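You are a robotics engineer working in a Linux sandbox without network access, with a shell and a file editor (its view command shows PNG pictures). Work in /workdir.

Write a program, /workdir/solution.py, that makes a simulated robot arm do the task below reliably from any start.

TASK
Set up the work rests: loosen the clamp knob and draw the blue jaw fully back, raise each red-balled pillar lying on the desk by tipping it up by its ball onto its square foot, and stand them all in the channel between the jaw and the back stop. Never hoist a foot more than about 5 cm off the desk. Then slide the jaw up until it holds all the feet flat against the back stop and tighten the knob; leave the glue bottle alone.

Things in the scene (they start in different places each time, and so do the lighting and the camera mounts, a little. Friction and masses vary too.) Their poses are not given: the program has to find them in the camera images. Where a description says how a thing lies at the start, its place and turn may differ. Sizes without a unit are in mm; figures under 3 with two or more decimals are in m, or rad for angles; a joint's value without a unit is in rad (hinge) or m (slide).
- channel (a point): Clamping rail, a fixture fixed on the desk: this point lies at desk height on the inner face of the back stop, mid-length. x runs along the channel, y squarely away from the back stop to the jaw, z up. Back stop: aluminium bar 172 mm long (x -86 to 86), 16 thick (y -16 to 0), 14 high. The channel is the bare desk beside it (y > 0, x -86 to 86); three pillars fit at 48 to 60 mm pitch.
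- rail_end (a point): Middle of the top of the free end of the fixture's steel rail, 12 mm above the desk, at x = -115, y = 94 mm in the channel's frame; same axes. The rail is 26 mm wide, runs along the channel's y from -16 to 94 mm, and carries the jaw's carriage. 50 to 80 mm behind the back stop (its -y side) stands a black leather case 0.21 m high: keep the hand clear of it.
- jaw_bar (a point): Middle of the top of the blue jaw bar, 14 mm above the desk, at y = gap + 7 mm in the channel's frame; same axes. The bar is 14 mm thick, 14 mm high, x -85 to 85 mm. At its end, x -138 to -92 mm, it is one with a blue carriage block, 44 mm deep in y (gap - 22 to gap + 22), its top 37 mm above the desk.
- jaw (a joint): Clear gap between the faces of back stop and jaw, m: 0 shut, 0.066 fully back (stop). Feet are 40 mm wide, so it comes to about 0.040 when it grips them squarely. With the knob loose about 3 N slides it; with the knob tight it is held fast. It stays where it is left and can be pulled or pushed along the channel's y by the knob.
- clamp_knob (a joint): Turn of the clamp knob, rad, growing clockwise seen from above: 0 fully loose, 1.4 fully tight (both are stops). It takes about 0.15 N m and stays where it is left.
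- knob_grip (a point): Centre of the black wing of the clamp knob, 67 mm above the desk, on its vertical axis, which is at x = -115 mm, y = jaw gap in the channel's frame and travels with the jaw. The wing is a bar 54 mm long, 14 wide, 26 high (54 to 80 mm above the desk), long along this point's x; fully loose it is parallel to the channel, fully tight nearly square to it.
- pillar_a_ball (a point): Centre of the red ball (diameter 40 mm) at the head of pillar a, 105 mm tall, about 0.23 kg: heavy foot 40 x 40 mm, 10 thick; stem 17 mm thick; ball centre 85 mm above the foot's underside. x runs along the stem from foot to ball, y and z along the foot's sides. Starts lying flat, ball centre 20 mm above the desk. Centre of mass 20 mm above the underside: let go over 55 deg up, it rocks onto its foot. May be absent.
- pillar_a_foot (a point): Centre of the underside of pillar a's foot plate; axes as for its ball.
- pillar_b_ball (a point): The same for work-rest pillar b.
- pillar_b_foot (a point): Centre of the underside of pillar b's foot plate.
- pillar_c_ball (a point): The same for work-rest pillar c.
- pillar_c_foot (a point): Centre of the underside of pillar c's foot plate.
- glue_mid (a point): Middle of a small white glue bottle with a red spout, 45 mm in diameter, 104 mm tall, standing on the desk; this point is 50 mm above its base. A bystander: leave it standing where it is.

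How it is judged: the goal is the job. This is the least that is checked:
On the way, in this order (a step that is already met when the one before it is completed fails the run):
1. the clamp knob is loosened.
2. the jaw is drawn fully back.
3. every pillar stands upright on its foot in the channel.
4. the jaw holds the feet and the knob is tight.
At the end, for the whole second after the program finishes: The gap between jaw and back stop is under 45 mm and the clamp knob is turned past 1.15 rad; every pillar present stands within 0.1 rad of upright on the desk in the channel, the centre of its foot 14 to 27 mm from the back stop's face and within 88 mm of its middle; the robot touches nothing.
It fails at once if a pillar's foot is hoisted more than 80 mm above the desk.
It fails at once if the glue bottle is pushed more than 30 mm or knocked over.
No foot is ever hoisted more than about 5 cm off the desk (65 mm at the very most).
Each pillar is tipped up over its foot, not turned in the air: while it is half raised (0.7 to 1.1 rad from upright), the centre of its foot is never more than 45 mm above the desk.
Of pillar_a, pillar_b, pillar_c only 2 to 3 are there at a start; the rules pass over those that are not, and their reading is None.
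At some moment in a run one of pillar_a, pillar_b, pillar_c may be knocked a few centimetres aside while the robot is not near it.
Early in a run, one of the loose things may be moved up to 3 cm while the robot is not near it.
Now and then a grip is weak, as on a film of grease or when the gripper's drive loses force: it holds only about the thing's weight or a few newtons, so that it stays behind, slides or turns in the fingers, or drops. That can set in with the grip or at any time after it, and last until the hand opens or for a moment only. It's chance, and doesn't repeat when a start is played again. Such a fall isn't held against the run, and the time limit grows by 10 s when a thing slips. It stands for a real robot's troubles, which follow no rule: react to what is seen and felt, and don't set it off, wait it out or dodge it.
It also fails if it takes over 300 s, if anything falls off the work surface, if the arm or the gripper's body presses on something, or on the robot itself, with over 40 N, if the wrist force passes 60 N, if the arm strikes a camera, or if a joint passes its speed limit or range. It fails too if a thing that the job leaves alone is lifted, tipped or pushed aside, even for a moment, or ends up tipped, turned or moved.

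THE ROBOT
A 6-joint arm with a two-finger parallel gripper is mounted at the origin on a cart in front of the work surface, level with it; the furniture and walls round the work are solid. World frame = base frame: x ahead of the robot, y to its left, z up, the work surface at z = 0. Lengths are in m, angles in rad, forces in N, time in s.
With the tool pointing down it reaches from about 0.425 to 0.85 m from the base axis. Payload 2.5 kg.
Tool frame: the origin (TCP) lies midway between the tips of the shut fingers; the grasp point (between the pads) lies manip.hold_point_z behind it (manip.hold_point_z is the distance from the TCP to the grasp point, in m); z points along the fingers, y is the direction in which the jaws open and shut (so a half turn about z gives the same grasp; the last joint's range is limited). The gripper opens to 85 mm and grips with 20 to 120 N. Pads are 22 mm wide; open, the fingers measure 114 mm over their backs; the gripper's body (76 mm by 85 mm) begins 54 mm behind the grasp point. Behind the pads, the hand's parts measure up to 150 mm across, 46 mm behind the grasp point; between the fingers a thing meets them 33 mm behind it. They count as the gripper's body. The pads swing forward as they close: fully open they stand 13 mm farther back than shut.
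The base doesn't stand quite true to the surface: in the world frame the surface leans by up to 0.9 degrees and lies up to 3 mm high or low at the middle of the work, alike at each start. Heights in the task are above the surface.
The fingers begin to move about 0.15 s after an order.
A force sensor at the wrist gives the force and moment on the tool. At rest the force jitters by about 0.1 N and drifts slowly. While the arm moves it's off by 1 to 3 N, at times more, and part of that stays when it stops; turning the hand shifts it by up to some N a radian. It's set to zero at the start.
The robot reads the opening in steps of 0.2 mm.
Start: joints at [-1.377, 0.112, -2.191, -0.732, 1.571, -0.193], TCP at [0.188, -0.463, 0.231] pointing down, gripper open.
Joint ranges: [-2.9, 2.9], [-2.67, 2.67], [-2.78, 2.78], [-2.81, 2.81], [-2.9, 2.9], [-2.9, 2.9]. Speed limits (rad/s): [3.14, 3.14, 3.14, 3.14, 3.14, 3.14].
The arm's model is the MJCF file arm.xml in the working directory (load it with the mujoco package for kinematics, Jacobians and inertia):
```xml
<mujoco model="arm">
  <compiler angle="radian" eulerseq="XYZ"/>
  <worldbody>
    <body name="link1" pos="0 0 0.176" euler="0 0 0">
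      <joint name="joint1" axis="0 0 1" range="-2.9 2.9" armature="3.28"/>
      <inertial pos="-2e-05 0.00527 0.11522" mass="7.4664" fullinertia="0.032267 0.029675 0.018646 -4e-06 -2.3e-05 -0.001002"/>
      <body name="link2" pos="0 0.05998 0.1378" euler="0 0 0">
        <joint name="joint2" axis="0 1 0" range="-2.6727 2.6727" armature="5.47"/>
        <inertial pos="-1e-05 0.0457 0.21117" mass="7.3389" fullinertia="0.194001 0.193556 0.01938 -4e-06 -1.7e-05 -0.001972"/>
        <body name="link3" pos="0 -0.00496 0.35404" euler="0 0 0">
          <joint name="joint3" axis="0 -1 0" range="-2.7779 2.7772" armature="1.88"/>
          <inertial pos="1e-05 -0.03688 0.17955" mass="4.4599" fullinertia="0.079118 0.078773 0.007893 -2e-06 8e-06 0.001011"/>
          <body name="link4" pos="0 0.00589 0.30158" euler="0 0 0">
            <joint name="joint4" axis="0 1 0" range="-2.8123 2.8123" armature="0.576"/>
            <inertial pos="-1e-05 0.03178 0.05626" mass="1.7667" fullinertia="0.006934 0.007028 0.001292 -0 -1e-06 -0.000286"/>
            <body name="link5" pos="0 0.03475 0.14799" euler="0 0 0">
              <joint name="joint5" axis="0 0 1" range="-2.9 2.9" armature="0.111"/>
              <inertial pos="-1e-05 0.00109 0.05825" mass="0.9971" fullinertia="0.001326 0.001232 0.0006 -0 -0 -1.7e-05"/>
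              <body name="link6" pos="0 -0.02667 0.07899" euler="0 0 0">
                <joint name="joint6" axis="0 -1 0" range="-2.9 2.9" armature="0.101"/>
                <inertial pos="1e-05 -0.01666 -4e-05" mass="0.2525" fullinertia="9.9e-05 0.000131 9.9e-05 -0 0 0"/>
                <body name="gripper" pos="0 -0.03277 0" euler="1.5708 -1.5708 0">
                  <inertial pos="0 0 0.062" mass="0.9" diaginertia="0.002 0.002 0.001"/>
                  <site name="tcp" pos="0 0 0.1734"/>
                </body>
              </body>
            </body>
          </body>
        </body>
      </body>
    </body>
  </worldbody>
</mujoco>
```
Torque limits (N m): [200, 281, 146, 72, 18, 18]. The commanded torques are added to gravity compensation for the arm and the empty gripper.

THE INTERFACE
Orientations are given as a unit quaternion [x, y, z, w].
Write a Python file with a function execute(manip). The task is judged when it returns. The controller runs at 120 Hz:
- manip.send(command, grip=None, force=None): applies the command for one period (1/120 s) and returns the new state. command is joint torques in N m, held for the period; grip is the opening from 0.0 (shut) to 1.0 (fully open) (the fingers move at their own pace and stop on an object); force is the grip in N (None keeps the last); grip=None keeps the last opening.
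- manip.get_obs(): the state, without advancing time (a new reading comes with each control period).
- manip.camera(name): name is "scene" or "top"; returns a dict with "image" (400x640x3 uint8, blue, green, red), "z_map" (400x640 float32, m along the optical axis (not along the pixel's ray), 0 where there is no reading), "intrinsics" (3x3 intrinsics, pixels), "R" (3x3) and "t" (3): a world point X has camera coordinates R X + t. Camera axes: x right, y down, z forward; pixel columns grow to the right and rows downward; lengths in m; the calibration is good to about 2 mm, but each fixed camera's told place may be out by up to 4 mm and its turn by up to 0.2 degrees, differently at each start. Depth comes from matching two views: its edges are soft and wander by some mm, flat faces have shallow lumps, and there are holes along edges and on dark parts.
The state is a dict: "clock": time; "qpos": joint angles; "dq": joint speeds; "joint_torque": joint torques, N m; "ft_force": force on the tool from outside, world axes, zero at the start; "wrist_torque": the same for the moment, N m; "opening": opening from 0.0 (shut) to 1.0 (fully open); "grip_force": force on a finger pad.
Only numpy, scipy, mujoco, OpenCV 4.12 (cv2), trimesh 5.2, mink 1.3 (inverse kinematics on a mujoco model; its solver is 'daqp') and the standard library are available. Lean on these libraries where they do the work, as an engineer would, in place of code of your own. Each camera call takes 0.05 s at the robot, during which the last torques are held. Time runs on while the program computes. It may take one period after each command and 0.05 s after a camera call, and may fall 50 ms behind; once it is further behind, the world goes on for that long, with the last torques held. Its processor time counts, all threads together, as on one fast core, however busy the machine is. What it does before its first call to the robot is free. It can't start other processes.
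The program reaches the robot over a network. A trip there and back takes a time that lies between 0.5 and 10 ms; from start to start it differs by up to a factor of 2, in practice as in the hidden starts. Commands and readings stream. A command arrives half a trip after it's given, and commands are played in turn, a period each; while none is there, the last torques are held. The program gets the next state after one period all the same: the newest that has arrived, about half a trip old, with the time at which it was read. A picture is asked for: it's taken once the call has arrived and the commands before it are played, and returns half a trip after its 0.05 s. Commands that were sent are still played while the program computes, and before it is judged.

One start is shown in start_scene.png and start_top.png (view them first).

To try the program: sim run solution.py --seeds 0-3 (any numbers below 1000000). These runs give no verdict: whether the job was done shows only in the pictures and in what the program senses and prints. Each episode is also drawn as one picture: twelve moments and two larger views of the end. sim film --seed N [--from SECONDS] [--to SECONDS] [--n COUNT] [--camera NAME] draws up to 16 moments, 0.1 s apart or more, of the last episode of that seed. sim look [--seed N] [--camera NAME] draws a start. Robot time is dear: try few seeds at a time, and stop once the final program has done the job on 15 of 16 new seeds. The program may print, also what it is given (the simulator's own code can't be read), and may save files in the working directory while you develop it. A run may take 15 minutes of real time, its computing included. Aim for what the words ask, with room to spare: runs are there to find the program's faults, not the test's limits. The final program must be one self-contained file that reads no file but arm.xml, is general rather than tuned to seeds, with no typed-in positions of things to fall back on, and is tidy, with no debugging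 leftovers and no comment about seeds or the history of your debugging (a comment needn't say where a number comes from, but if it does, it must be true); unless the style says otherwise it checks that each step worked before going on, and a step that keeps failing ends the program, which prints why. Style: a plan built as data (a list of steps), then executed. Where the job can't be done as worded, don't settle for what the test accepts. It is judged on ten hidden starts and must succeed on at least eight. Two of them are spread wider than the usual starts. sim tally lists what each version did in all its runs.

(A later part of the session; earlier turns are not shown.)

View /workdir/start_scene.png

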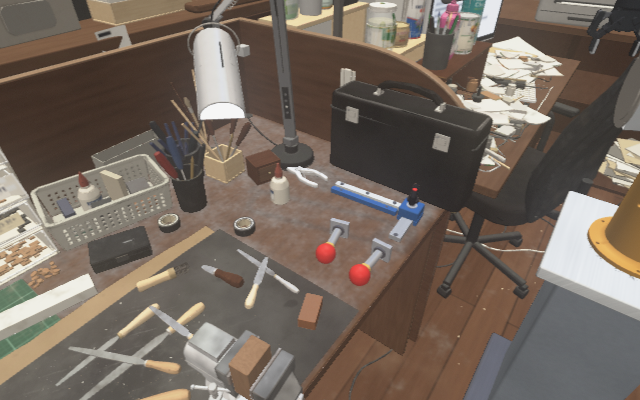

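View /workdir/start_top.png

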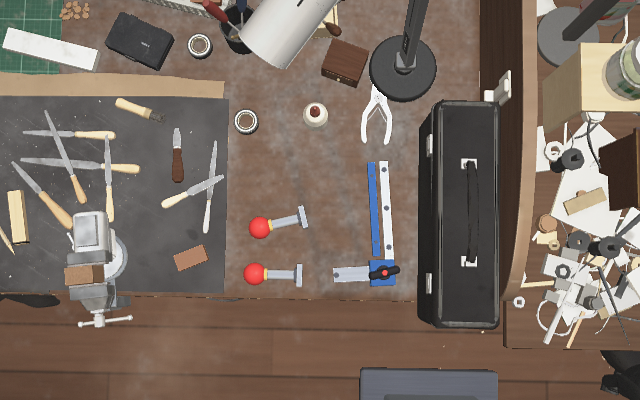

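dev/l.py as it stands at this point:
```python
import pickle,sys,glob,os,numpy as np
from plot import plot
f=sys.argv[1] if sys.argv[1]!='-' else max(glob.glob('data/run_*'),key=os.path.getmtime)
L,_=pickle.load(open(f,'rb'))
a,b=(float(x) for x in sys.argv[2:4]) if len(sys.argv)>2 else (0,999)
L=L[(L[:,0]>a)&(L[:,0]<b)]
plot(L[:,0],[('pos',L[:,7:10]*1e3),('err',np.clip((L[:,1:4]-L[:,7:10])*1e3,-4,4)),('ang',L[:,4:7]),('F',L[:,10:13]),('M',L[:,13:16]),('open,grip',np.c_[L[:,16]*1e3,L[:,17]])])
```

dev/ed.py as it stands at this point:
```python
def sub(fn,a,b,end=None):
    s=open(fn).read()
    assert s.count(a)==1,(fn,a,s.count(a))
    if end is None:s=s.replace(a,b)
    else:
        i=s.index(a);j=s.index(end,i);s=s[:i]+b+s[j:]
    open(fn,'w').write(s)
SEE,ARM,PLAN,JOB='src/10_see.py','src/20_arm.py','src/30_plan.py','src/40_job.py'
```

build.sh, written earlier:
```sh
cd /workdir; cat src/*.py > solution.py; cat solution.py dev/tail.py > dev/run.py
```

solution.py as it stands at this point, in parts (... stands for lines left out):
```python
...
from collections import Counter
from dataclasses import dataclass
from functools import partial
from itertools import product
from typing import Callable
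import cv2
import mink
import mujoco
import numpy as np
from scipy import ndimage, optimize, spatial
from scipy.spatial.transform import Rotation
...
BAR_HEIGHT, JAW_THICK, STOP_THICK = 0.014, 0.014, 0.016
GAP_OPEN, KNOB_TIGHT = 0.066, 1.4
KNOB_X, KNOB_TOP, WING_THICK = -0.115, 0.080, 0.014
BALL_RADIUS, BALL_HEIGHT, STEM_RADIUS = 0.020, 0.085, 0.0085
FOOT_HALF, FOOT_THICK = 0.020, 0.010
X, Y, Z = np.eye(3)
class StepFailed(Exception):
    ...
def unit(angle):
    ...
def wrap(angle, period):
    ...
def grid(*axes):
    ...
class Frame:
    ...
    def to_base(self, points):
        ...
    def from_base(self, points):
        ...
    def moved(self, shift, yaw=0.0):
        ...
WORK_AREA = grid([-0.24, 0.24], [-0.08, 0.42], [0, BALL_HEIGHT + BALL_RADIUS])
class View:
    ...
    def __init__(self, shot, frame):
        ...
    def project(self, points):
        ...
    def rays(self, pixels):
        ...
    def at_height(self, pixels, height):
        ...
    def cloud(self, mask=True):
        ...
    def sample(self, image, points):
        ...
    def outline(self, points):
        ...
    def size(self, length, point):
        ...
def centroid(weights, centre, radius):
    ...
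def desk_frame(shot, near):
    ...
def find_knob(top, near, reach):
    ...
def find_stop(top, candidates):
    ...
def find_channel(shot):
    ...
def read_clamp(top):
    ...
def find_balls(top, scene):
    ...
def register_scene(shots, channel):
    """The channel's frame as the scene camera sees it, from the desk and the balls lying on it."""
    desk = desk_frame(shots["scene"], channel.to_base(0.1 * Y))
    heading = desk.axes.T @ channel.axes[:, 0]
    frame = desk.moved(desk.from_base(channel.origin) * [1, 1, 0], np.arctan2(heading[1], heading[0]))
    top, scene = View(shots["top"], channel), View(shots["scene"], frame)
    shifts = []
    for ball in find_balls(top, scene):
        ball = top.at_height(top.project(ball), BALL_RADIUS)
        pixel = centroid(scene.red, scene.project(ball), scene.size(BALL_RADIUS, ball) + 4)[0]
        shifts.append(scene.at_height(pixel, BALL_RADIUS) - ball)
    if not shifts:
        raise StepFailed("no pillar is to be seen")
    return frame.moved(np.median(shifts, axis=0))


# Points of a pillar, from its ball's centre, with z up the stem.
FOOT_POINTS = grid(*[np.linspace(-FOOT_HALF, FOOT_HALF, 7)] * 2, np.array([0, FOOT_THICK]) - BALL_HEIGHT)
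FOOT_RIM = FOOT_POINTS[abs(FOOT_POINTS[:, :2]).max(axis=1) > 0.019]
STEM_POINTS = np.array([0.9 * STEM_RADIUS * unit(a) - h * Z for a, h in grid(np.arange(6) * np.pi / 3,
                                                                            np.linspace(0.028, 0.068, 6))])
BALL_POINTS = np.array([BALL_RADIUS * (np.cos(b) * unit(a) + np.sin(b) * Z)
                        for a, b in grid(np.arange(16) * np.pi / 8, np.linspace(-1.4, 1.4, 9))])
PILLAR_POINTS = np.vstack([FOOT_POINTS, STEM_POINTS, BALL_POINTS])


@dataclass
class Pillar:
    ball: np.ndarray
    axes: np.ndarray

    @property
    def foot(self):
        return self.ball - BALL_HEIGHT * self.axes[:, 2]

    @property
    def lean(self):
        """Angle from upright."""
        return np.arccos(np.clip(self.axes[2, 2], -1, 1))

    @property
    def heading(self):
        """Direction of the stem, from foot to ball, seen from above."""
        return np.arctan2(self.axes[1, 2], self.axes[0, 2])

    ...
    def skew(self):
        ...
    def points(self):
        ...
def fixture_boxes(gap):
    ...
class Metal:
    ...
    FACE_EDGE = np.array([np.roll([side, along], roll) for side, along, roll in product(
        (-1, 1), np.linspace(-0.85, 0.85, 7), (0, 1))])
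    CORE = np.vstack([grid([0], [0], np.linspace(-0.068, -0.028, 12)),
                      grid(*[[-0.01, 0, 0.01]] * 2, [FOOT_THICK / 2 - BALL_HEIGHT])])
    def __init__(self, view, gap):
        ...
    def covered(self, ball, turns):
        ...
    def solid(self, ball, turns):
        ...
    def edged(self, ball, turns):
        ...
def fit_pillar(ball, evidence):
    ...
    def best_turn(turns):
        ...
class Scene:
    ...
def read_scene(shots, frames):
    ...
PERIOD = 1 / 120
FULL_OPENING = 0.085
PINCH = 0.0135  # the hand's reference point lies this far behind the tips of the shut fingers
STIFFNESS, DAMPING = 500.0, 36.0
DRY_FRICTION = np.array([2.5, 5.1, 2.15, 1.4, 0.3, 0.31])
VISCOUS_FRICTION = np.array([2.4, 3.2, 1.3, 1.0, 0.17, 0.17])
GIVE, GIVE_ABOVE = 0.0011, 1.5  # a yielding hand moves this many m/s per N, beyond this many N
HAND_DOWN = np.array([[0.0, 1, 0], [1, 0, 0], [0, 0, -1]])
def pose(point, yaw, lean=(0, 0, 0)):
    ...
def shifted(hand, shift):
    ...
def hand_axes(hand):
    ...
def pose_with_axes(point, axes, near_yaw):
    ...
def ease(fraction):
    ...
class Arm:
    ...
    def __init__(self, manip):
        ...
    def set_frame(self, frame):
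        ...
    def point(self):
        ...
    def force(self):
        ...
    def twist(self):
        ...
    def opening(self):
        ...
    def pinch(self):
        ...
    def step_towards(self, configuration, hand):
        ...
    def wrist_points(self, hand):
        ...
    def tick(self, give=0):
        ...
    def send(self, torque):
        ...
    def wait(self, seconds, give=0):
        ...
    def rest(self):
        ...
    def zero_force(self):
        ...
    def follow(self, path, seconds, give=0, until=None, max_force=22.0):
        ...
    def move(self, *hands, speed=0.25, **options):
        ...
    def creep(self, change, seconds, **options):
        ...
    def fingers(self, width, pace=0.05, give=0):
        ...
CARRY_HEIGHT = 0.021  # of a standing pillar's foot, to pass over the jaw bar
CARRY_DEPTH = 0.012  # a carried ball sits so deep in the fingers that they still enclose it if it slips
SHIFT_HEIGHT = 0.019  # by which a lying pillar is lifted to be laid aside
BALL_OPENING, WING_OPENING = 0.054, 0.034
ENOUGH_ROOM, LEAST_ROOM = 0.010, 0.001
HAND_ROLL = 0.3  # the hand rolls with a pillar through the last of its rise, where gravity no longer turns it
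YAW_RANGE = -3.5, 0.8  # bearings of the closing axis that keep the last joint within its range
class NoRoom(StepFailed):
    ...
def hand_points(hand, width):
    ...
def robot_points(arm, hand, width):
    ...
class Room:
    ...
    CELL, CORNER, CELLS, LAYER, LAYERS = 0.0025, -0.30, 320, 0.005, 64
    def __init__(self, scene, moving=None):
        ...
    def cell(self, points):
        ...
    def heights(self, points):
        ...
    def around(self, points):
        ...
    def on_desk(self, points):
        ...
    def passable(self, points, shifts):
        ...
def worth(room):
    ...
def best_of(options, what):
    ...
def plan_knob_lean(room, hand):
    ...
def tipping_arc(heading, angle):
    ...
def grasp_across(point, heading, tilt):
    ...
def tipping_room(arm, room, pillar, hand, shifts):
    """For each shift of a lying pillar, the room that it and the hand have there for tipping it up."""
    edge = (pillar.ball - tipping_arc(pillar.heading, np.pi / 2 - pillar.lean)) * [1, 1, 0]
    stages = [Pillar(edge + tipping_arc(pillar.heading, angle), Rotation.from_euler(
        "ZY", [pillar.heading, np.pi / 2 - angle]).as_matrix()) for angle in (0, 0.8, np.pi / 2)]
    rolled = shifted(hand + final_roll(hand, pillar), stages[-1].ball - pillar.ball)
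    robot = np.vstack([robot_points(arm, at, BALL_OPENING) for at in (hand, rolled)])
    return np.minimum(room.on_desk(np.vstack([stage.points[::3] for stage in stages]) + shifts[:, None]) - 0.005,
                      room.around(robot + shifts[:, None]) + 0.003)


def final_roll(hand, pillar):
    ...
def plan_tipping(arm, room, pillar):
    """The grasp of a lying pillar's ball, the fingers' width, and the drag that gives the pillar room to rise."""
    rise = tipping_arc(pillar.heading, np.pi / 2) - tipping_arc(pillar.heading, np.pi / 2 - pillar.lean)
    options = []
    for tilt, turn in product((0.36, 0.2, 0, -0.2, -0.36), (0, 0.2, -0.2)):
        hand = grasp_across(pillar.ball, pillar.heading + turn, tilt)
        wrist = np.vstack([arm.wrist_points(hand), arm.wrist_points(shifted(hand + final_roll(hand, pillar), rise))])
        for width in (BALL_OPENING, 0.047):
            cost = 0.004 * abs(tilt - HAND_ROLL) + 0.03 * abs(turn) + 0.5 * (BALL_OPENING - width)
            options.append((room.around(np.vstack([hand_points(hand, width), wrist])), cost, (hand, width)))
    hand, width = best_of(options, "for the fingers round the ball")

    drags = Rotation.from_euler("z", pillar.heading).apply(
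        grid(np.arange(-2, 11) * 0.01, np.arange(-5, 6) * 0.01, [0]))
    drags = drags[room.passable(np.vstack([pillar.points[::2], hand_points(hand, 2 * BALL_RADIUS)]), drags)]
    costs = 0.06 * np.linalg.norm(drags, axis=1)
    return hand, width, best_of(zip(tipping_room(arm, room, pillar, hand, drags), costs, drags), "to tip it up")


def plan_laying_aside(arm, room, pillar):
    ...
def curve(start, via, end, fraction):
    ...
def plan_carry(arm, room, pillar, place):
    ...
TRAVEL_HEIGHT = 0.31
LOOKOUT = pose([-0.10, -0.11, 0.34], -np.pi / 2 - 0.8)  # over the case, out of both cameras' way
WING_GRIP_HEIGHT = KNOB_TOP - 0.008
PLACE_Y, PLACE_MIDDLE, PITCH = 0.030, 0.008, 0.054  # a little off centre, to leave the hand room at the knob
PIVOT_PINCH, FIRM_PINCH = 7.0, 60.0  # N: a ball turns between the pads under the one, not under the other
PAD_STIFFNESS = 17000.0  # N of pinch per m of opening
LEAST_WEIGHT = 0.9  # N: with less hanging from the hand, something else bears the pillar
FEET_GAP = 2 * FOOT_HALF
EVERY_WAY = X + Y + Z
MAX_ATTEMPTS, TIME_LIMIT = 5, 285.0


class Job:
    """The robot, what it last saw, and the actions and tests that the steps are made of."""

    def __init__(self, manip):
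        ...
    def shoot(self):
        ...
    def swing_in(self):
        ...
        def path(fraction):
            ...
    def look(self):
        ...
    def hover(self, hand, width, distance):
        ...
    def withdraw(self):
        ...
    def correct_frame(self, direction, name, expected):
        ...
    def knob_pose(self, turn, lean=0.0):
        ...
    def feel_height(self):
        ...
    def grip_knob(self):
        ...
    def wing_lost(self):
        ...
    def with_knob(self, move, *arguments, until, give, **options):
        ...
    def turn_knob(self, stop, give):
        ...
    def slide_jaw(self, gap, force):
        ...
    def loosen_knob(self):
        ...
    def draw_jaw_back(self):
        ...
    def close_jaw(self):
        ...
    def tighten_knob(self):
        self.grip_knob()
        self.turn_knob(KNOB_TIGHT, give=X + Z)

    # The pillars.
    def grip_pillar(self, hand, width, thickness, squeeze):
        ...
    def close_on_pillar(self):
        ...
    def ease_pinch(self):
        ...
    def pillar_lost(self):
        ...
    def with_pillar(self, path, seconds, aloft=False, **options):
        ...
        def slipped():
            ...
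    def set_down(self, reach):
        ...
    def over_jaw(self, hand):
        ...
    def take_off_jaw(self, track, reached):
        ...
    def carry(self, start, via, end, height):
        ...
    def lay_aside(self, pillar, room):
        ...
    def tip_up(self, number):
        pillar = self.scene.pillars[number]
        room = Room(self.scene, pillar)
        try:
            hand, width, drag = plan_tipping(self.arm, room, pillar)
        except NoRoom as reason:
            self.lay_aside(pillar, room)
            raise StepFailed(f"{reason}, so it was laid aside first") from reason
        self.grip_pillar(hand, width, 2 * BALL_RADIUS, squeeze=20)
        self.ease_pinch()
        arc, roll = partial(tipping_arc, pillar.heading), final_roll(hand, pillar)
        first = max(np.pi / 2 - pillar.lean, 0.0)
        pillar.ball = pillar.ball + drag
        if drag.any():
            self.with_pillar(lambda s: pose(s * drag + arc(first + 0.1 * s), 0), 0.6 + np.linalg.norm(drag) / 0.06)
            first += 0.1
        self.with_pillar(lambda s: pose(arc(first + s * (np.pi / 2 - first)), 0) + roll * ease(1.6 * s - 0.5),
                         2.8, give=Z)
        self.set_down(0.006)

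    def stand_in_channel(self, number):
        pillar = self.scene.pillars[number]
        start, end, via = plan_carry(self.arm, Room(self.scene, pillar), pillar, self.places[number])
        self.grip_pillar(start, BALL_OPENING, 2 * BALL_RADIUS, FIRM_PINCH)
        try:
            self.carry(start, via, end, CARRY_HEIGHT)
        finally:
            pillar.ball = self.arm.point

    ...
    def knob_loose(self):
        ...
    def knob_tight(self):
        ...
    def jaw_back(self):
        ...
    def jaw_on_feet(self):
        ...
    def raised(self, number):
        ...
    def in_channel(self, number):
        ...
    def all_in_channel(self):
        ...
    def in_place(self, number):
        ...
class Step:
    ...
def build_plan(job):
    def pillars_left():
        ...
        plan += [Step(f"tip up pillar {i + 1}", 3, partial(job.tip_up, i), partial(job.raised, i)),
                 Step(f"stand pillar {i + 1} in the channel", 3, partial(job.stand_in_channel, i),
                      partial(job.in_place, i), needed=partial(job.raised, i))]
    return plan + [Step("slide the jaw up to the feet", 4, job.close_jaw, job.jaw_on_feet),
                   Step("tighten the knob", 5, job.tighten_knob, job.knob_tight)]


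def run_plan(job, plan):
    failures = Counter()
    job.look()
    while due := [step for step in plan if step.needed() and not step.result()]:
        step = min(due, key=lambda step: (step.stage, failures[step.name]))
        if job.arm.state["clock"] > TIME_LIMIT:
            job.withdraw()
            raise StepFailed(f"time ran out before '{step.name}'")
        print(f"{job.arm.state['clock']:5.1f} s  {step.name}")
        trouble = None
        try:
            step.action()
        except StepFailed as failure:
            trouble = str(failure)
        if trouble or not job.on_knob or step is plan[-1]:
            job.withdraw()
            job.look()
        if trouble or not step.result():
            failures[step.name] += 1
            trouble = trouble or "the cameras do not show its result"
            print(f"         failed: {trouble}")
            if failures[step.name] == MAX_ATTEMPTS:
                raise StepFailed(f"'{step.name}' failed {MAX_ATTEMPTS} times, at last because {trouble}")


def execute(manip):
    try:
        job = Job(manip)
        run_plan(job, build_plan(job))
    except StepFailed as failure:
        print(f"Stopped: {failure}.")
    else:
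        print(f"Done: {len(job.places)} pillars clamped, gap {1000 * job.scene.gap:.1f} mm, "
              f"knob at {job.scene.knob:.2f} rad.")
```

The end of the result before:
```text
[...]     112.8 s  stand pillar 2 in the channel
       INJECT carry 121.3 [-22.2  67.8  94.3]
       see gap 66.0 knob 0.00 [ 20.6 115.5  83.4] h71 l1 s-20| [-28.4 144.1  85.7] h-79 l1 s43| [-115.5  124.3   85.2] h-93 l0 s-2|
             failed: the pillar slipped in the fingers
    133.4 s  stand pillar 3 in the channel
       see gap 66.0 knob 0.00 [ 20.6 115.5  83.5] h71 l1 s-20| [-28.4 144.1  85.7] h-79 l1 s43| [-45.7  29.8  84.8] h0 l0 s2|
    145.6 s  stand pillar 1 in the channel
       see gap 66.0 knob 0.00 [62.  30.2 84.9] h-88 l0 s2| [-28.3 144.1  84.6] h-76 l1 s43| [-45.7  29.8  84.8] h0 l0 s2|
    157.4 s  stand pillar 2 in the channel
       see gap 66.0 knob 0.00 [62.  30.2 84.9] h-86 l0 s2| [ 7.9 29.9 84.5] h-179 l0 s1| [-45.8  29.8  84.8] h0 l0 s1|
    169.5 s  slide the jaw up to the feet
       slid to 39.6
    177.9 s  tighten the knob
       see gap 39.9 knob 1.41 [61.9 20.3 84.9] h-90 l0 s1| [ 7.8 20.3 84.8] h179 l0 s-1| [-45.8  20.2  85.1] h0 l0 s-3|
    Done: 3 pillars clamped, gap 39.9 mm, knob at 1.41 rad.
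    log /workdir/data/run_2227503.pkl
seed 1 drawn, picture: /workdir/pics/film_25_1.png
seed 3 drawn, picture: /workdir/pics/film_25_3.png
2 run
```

```bash
cd /workdir; python dev/l.py data/run_2227503.pkl 44 55; cp data/m.png data/m2.png;python dev/l.py data/run_2227503.pkl 86 97; sim film --seed 3 --from 48 --to 55.5 --n 16 --camera scene
```

View /workdir/data/m2.png

View /workdir/data/m.png

View /workdir/pics/part_3_3.png

```text
picture: /workdir/pics/part_3_3.png
```

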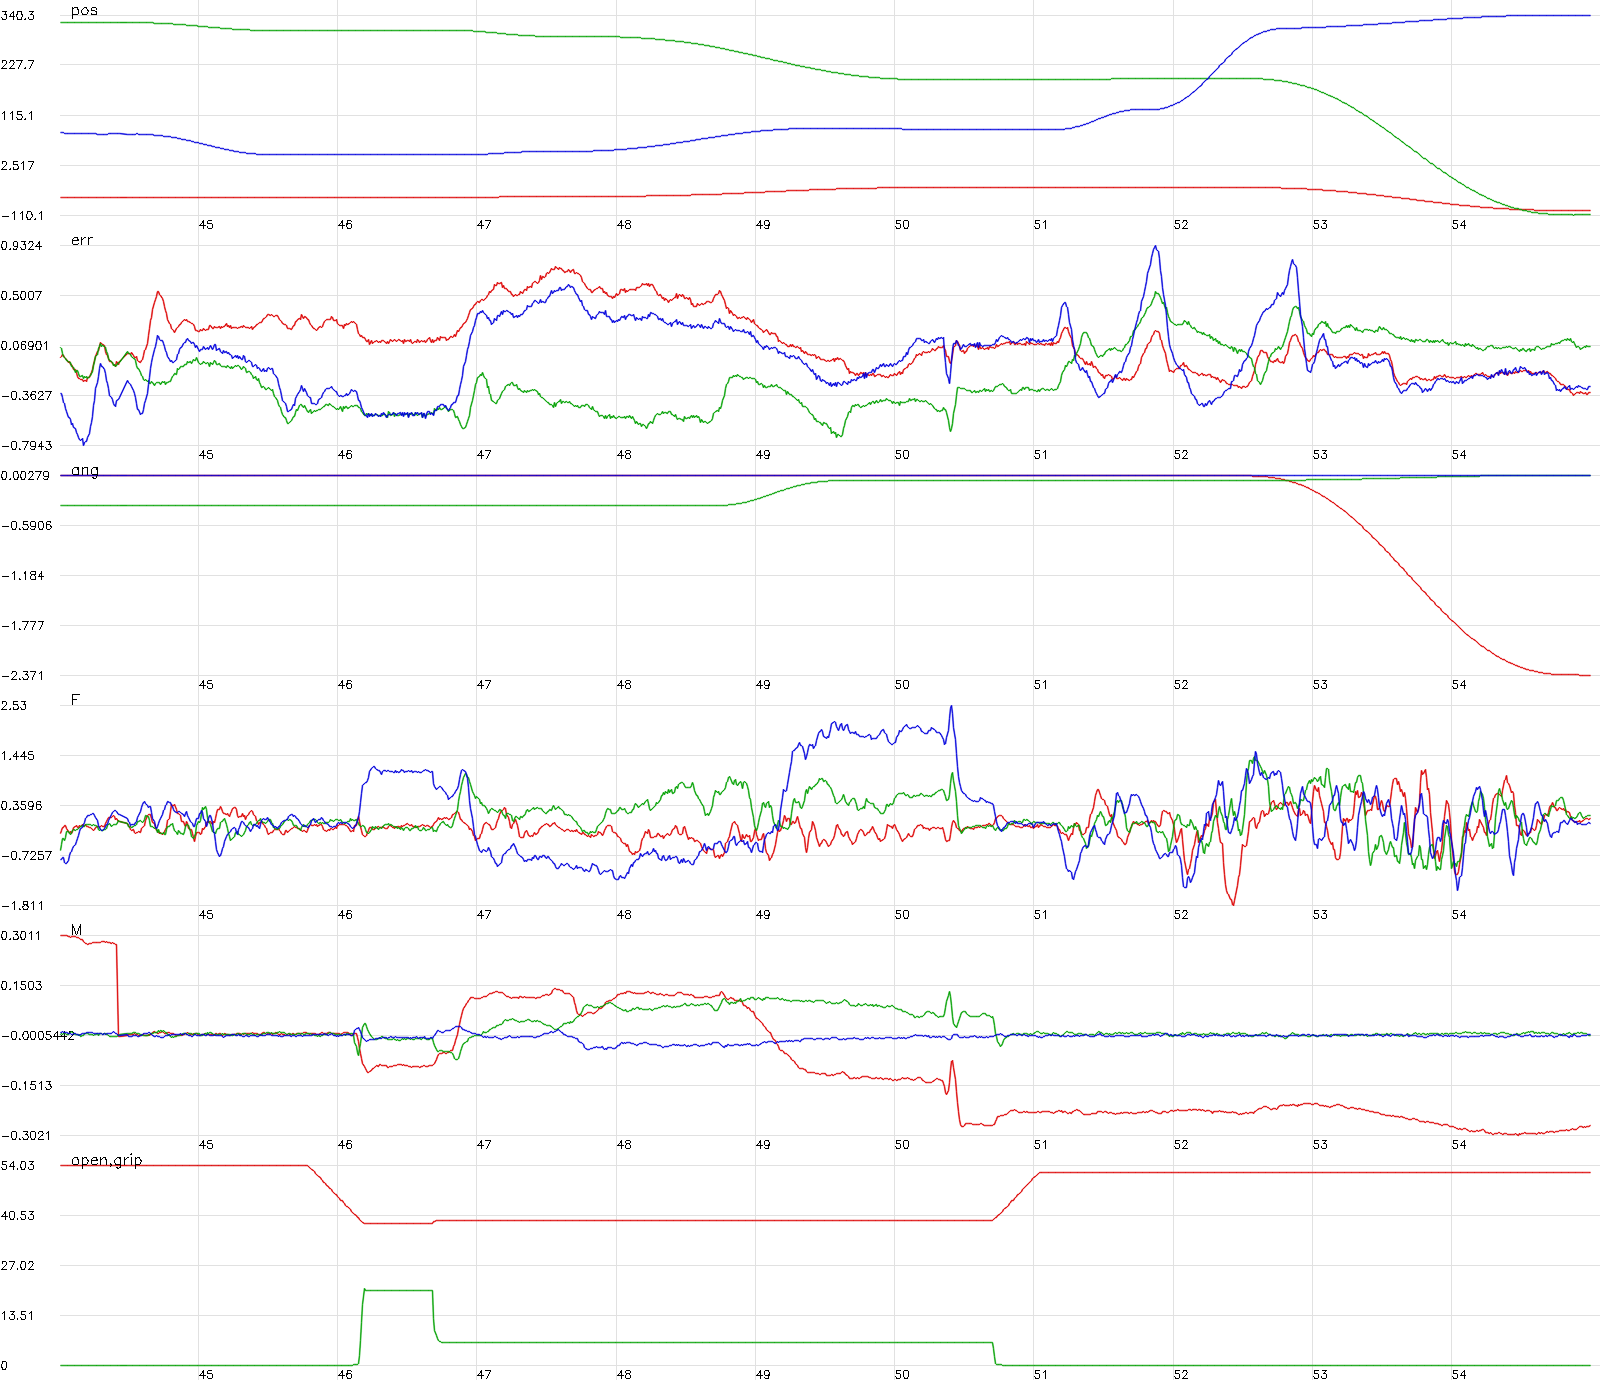

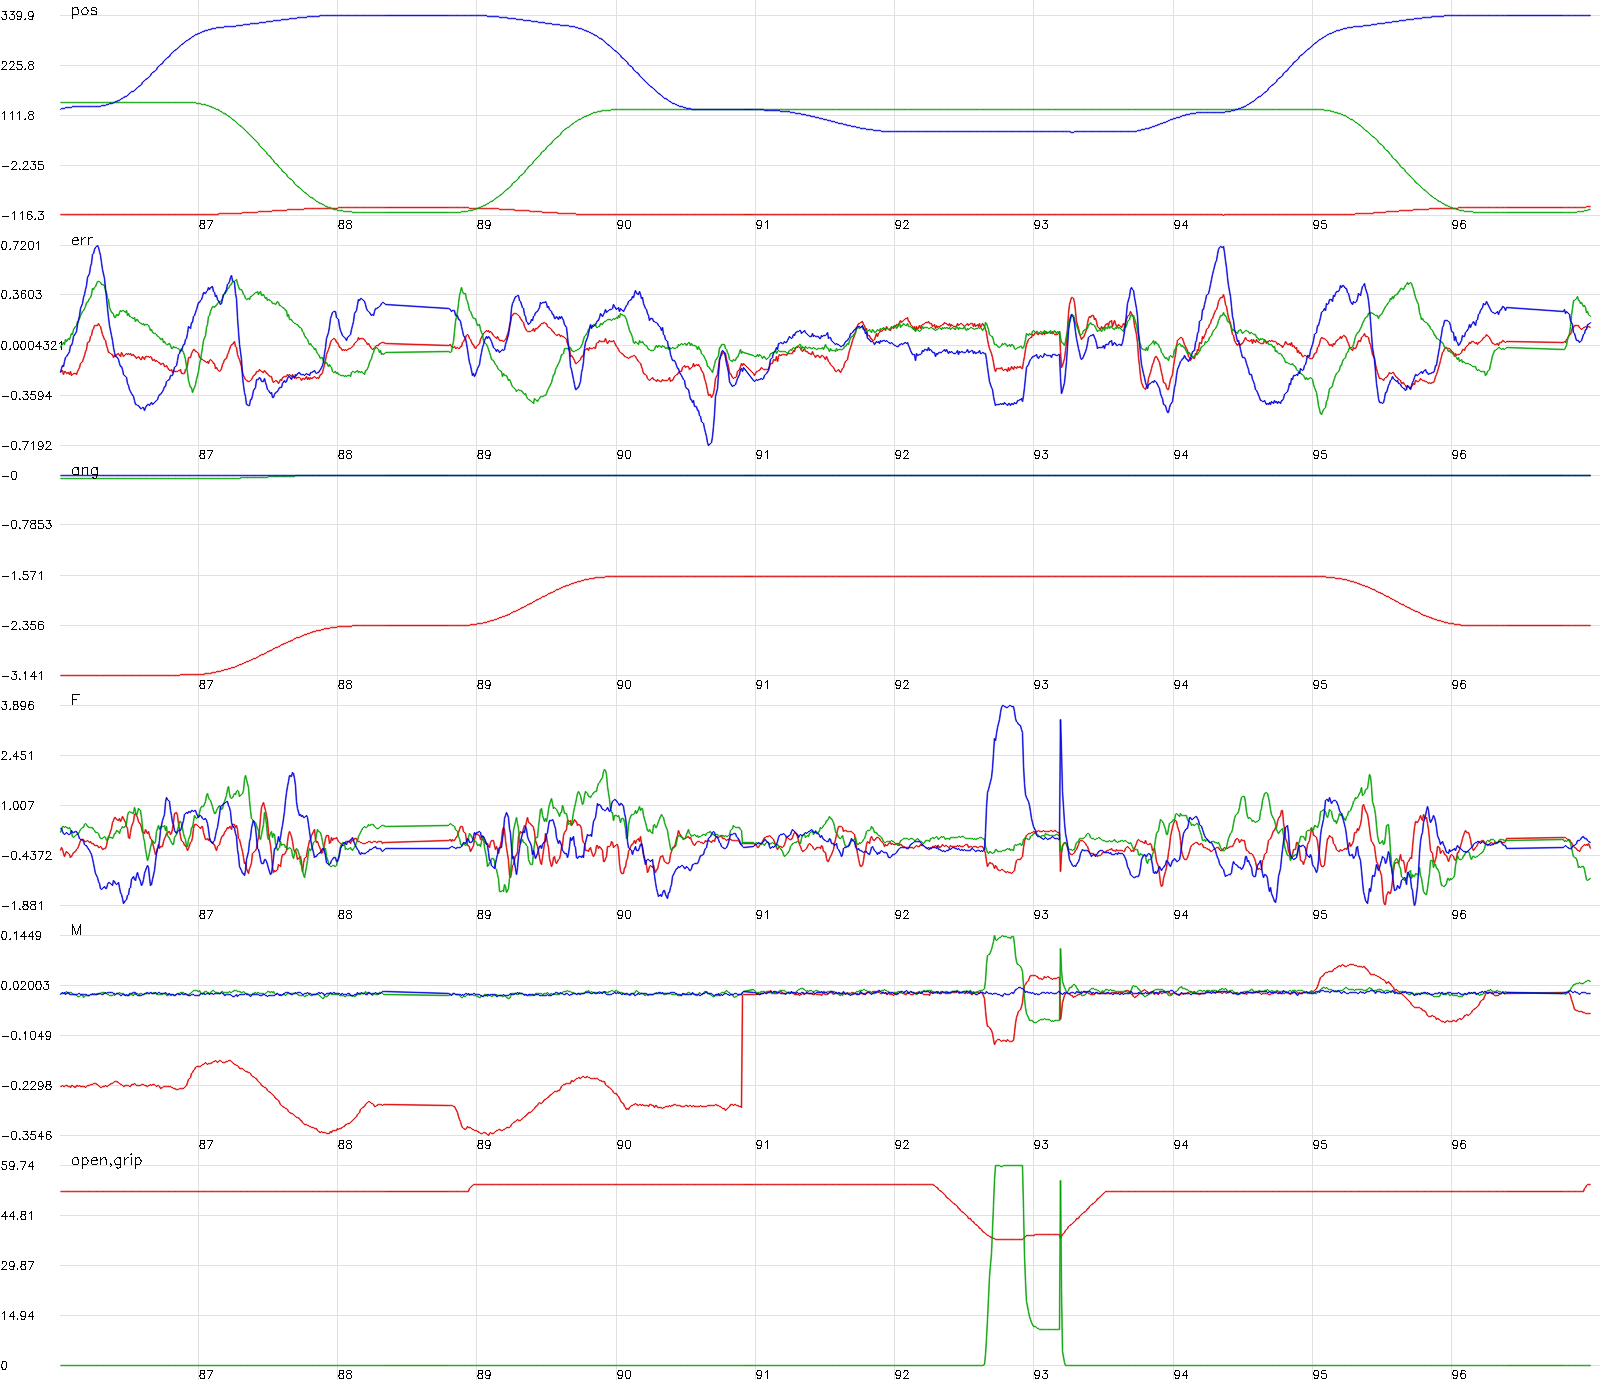

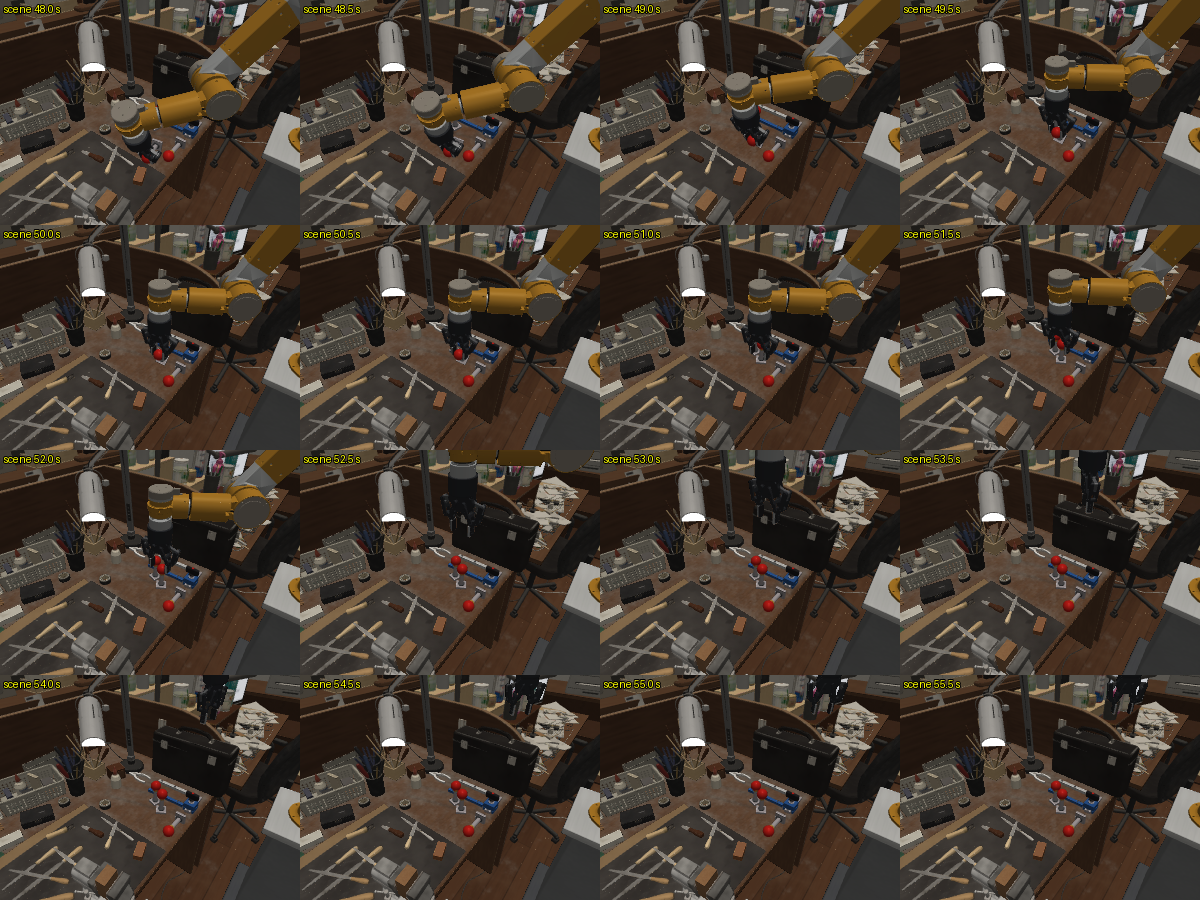

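```bash
cd /workdir; cat > dev/e6.py <<'E'
from ed import *
sub(SEE,"    @property\n    def heading",'''    @property
    def slope(self):
        """Angle by which a lying pillar's stem is raised, at most what the ball's height allows."""
        reach = np.hypot(BALL_HEIGHT, FOOT_HALF)
        return min(np.pi / 2 - self.lean, np.arcsin(min(self.ball[2] / reach, 1)) - np.arcsin(FOOT_HALF / reach))

    @property
    def heading''')
s=open(PLAN).read().replace("np.pi / 2 - pillar.lean","pillar.slope");open(PLAN,'w').write(s)
sub(JOB,"        arc, roll = partial",'''        arc, roll, first = partial(tipping_arc, pillar.heading), final_roll(hand, pillar), pillar.slope
        pillar.ball = pillar.ball + drag
        if drag.any():
            self.with_pillar(lambda s: pose(s * drag + arc(first + 0.1 * s), 0), 0.6 + np.linalg.norm(drag) / 0.06)
            first += 0.1

        def rise(s):
            """Round the foot's edge, a touch high, since a foot that is pressed down skids away."""
            return pose(arc(first + s * (np.pi / 2 - first)) + 0.002 * s * Z, 0) + roll * max(2.5 * s - 1.5, 0) ** 2

        self.with_pillar(rise, 3.0, give=Z)
        self.set_down(max(self.arm.target[2] - BALL_HEIGHT, 0) + 0.004)

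''',"    def stand_in_channel")
sub(JOB,"def run_plan",'''def run_plan(job, plan):
    """Do the due steps in order. One that has no room, or has failed twice, waits for the others of its stage."""
    failures, blocked, last = Counter(), Counter(), 0
    job.look()
    while due := [i for i, step in enumerate(plan) if step.needed() and not step.result()]:
        last = min(due, key=lambda i: (plan[i].stage, blocked[i], failures[i] // 2, (i - last) % len(plan)))
        step = plan[last]
        if job.arm.state["clock"] > TIME_LIMIT:
            job.withdraw()
            raise StepFailed(f"time ran out before '{step.name}'")
        print(f"{job.arm.state['clock']:5.1f} s  {step.name}")
        trouble = None
        try:
            step.action()
        except StepFailed as failure:
            trouble = failure
        if trouble or not job.on_knob:
            job.withdraw()
            job.look()
        if not trouble and step.result():
            blocked.clear()
            continue
        tally = blocked if isinstance(trouble, NoRoom) else failures
        tally[last] += 1
        trouble = trouble or "the cameras do not show its result"
        print(f"         failed: {trouble}")
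        if tally[last] == MAX_ATTEMPTS:
            raise StepFailed(f"'{step.name}' failed {MAX_ATTEMPTS} times, at last because {trouble}")


''',"def execute")
sub(JOB,"        self.turn_knob(KNOB_TIGHT, give=X + Z)\n","        self.turn_knob(KNOB_TIGHT, give=X + Z)\n        self.on_knob = False\n")
sub(JOB,"MAX_ATTEMPTS, TIME_LIMIT = 5, 285.0","MAX_ATTEMPTS, TIME_LIMIT = 5, 282.0")
E
PYTHONPATH=dev python dev/e6.py; sh build.sh; sim run dev/run.py --seeds 100-103 > data/o1.txt; cat data/o1.txt
```

```text
seed 100: ran (100.84 s, 1.77 s of it while the program computed)
  peaks (forces smoothed over 0.04 s; joint_speed as a share of its limit): {'wrist_N': 20.15, 'joint_speed': 0.63}
  printed:
       see gap 29.4 knob 1.37 [ 22.7 214.4  20.1] h100 l89 s10| [-114.6  216.7   20. ] h109 l89 s19|
       see gap 29.4 knob 1.37 [ 22.7 214.4  20.1] h99 l89 s9| [-114.6  216.7   20. ] h109 l89 s19|
      3.8 s  loosen the knob
       felt top of the knob -0.1
       felt side of the wing -0.5
     14.0 s  draw the jaw back
       slid to 69.6
       felt jaw fully back 3.6
       see gap 66.3 knob 0.00 [ 22.7 214.4  20.1] h100 l89 s10| [-85.5 232.4  20.3] h120 l88 s30|
     20.3 s  tip up pillar 1
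       tip lean [-170.4  -20.3   -3.4] drag [-1.7  9.9  0. ]
       see gap 66.3 knob 0.00 [ 38.4 120.5  84.7] h8 l1 s7| [-85.5 232.4  20.2] h120 l88 s30|
     33.0 s  stand pillar 1 in the channel
       see gap 66.3 knob 0.00 [34.7 30.4 85. ] h0 l1 s2| [-85.5 232.4  20.2] h120 l88 s30|
     44.5 s  tip up pillar 2
       tip lean [-150.2  -17.9  -10.3] drag [0. 0. 0.]
       see gap 66.3 knob 0.00 [34.7 30.4 85. ] h-0 l1 s3| [-33.4 140.9  84.5] h-39 l0 s30|
     56.5 s  stand pillar 2 in the channel
       see gap 66.3 knob 0.00 [34.7 30.4 85. ] h-0 l1 s3| [-33.1 141.5  84.3] h-59 l1 s32|
             failed: the fingers have no proper hold
     64.9 s  stand pillar 2 in the channel
       see gap 66.3 knob 0.00 [34.7 30.4 85. ] h1 l1 s2| [-32.8 142.1  84.4] h-26 l1 s30|
             failed: the fingers have no proper hold
     73.3 s  stand pillar 2 in the channel
       see gap 66.3 knob 0.00 [34.6 30.4 85. ] h-22 l1 s2| [-19.6  30.3  85.3] h-45 l1 s-1|
     85.1 s  slide the jaw up to the feet
       slid to 39.3
     93.2 s  tighten the knob
       see gap 40.1 knob 1.42 [34.6 20.7 85.1] h13 l1 s-1| [-19.4  20.6  85.6] h12 l1 s-1|
    Done: 2 pillars clamped, gap 40.1 mm, knob at 1.42 rad.
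    log /workdir/data/run_2230071.pkl
seed 101: ran (126.33 s, 2.48 s of it while the program computed)
  peaks (forces smoothed over 0.04 s; joint_speed as a share of its limit): {'wrist_N': 20.14, 'joint_speed': 0.62}
  printed:
       see gap 14.0 knob 1.41 [ 57.7 210.8  20. ] h94 l89 s4| [ -7.8 157.4  20.1] h81 l89 s-9| [-75.3 207.2  20.2] h65 l89 s-25|
       see gap 14.0 knob 1.41 [ 57.7 210.8  20. ] h94 l89 s4| [ -7.8 157.4  20.1] h81 l89 s-9| [-75.3 207.2  20.1] h65 l89 s-25|
      3.8 s  loosen the knob
       felt top of the knob 3.3
       felt side of the wing 0.8
     13.7 s  draw the jaw back
       slid to 66.1
       felt jaw fully back 0.1
       see gap 67.2 knob 0.00 [ 57.7 210.8  20. ] h94 l89 s4| [-20.1 167.   20.3] h90 l88 s-0| [-75.3 207.2  20.1] h65 l89 s-25|
     20.6 s  tip up pillar 1
       tip lean [-175.7  -20.6   -1.5] drag [-1.5 19.9  0. ]
       see gap 67.2 knob 0.00 [ 63.9 125.5  84.8] h-33 l1 s4| [-53.8 167.4  20. ] h87 l89 s-3| [-75.4 207.   23.8] h64 l86 s-26|
     33.6 s  stand pillar 1 in the channel
       see gap 67.2 knob 0.00 [61.5 31.1 85.9] h-91 l0 s-1| [-53.8 167.4  20. ] h87 l89 s-3| [-75.4 207.   24. ] h64 l86 s-26|
     45.4 s  tip up pillar 2
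       room -1.2 cost 0.2 for the fingers round the ball
       room 4.6 cost -5.2 for the fingers at its ball, stem or foot
       see gap 67.2 knob 0.00 [61.5 31.1 86. ] h-91 l0 s-1| [ -5.1 230.7  20. ] h88 l89 s-2| [-75.3 207.2  20.1] h65 l89 s-25|
             failed: there is no room for the fingers round the ball, so it was laid aside first
     59.5 s  tip up pillar 2
       tip lean [ -2.2 -20.6   0.8] drag [0. 0. 0.]
       see gap 67.2 knob 0.00 [61.5 31.1 85.9] h39 l0 s2| [ -9.8 125.8  85. ] h0 l0 s-3| [-75.3 207.2  20.1] h65 l89 s-25|
     72.9 s  stand pillar 2 in the channel
       see gap 67.2 knob 0.00 [61.4 31.1 86. ] h-91 l0 s-1| [ 7.9 31.  85.8] h179 l0 s1| [-75.3 207.2  20.1] h65 l89 s-25|
     84.3 s  tip up pillar 3
       tip lean [-25.3 -18.7   8.8] drag [21.8 22.9  0. ]
       see gap 67.2 knob 0.00 [61.5 31.1 86. ] h-91 l0 s-1| [ 7.9 31.  85.9] h179 l0 s1| [-99.2 134.5  85.5] h-82 l1 s-26|
     98.5 s  stand pillar 3 in the channel
       see gap 67.2 knob 0.00 [61.5 31.1 86. ] h-91 l0 s-1| [ 7.9 31.  85.9] h179 l0 s1| [-45.1  30.9  86. ] h-90 l0 s1|
    110.4 s  slide the jaw up to the feet
       slid to 39.3
    118.7 s  tighten the knob
       see gap 41.1 knob 1.42 [61.5 20.7 86.1] h0 l0 s-1| [ 7.8 20.8 86.1] h0 l0 s-1| [-45.1  20.9  86.2] h-87 l0 s1|
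    Done: 3 pillars clamped, gap 41.1 mm, knob at 1.42 rad.
    log /workdir/data/run_2230489.pkl
seed 102: ran (100.05 s, 1.81 s of it while the program computed)
  peaks (forces smoothed over 0.04 s; joint_speed as a share of its limit): {'wrist_N': 22.06, 'joint_speed': 0.63}
  printed:
       see gap 22.6 knob 1.36 [ 30.8 179.1  20. ] h75 l89 s-15| [-34.4 173.1  20. ] h78 l89 s-12|
       see gap 22.6 knob 1.36 [ 30.8 179.1  20. ] h75 l89 s-15| [-34.4 173.1  20. ] h78 l89 s-12|
      3.8 s  loosen the knob
       felt top of the knob -2.2
       felt side of the wing 2.5
     14.2 s  draw the jaw back
       slid to 66.0
       felt jaw fully back 0.0
       see gap 66.3 knob 0.02 [ 30.9 179.3  20. ] h76 l90 s-14| [  1.  207.2  24.5] h74 l86 s-16|
     20.6 s  tip up pillar 1
       room -1.2 cost 0.2 for the fingers round the ball
       room 3.5 cost 2.6 for the fingers at its ball, stem or foot
       see gap 66.3 knob 0.02 [ 79.1 226.   20. ] h75 l90 s-15| [  1.4 207.7  20. ] h74 l89 s-16|
             failed: there is no room for the fingers round the ball, so it was laid aside first
     34.2 s  tip up pillar 1
       tip lean [-15.1 -19.9   5.4] drag [0. 0. 0.]
       see gap 66.3 knob 0.02 [ 51.3 124.8  85.9] h0 l0 s-14| [  1.4 207.6  20. ] h74 l89 s-16|
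     47.3 s  stand pillar 1 in the channel
       see gap 66.3 knob 0.02 [35.4 30.8 86.9] h-58 l0 s0| [  1.4 207.6  20. ] h74 l89 s-16|
     58.7 s  tip up pillar 2
       tip lean [-15.8 -19.8   5.6] drag [ 5.4 19.2  0. ]
       see gap 66.3 knob 0.02 [35.4 30.8 86.9] h88 l0 s-2| [-21.8 126.2  85.6] h20 l1 s-16|
     72.8 s  stand pillar 2 in the channel
       see gap 66.3 knob 0.02 [35.4 30.8 86.9] h-30 l0 s1| [-18.8  30.6  86.5] h0 l0 s1|
     84.2 s  slide the jaw up to the feet
       slid to 39.3
     92.4 s  tighten the knob
       see gap 40.3 knob 1.41 [35.3 20.8 87.2] h90 l0 s0| [-18.8  20.8  87.1] h0 l1 s1|
    Done: 2 pillars clamped, gap 40.3 mm, knob at 1.41 rad.
    log /workdir/data/run_2229965.pkl
seed 103: ran (113.84 s, 2.02 s of it while the program computed)
  peaks (forces smoothed over 0.04 s; joint_speed as a share of its limit): {'wrist_N': 20.53, 'joint_speed': 0.62}
  printed:
       see gap 27.0 knob 1.32 [ 74.5 195.6  20.1] h94 l89 s4| [-37.  178.3  20.2] h90 l88 s-0| [-107.4  226.8   20. ] h89 l89 s-1|
       see gap 27.0 knob 1.32 [ 74.4 195.6  20.1] h94 l89 s4| [-37.  178.3  20.1] h90 l88 s-0| [-107.4  226.8   20. ] h89 l89 s-1|
      3.8 s  loosen the knob
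       felt top of the knob 1.2
       felt side of the wing 0.9
     13.8 s  draw the jaw back
       slid to 64.4
       felt jaw fully back -1.6
       see gap 66.1 knob 0.01 [ 74.5 195.6  20.1] h94 l89 s4| [-37.  178.3  20.1] h90 l88 s-0| [-107.4  226.8   20. ] h89 l89 s-1|
     20.1 s  tip up pillar 1
       tip lean [-176.5  -20.6   -1.3] drag [-1.8 29.9  0. ]
       see gap 65.8 knob -0.01 [ 89.2 100.8  85.6] h-9 l0 s-10| [-37.  178.3  20.1] h90 l89 s-0| [-107.4  226.8   20. ] h89 l89 s-1|
     33.3 s  stand pillar 1 in the channel
       see gap 65.8 knob 0.00 [61.9 31.  86.9] h-17 l1 s-1| [-37.  178.3  20.2] h90 l89 s-0| [-107.4  226.8   20. ] h89 l89 s-1|
     45.0 s  tip up pillar 2
       tip lean [ -0.4 -20.6   0.2] drag [ 0.4 50.   0. ]
       see gap 65.8 knob -0.01 [61.9 31.  86.9] h-29 l1 s0| [-37.7 123.9  85.7] h-59 l1 s2| [-107.4  226.8   20. ] h89 l89 s-1|
     59.9 s  stand pillar 2 in the channel
       see gap 65.8 knob 0.00 [61.9 31.1 86.9] h-17 l1 s0| [ 8.  30.5 86.8] h-3 l1 s-4| [-107.4  226.8   20. ] h89 l89 s-1|
     71.4 s  tip up pillar 3
       tip lean [ -1.2 -20.6   0.4] drag [10.2  9.8  0. ]
       see gap 65.8 knob -0.01 [61.9 31.1 86.9] h-31 l1 s-1| [ 8.  30.6 86.8] h-28 l0 s2| [-99.6 132.4  85.7] h-26 l1 s-1|
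     85.8 s  stand pillar 3 in the channel
       see gap 65.8 knob 0.00 [61.9 31.  86.9] h-35 l1 s-1| [ 8.  30.5 86.8] h-3 l1 s-4| [-46.1  30.5  87.1] h-40 l1 s-0|
     97.8 s  slide the jaw up to the feet
       slid to 39.3
    106.1 s  tighten the knob
       see gap 40.3 knob 1.42 [62.2 20.7 87.1] h-3 l1 s-3| [ 7.9 20.8 87.2] h-0 l1 s-1| [-46.1  20.7  87. ] h-21 l1 s-0|
    Done: 3 pillars clamped, gap 40.3 mm, knob at 1.42 rad.
    log /workdir/data/run_2230216.pkl
seed 100 drawn, picture: /workdir/pics/film_29_100.png
seed 101 drawn, picture: /workdir/pics/film_29_101.png
seed 102 drawn, picture: /workdir/pics/film_29_102.png
seed 103 drawn, picture: /workdir/pics/film_29_103.png
4 run
```

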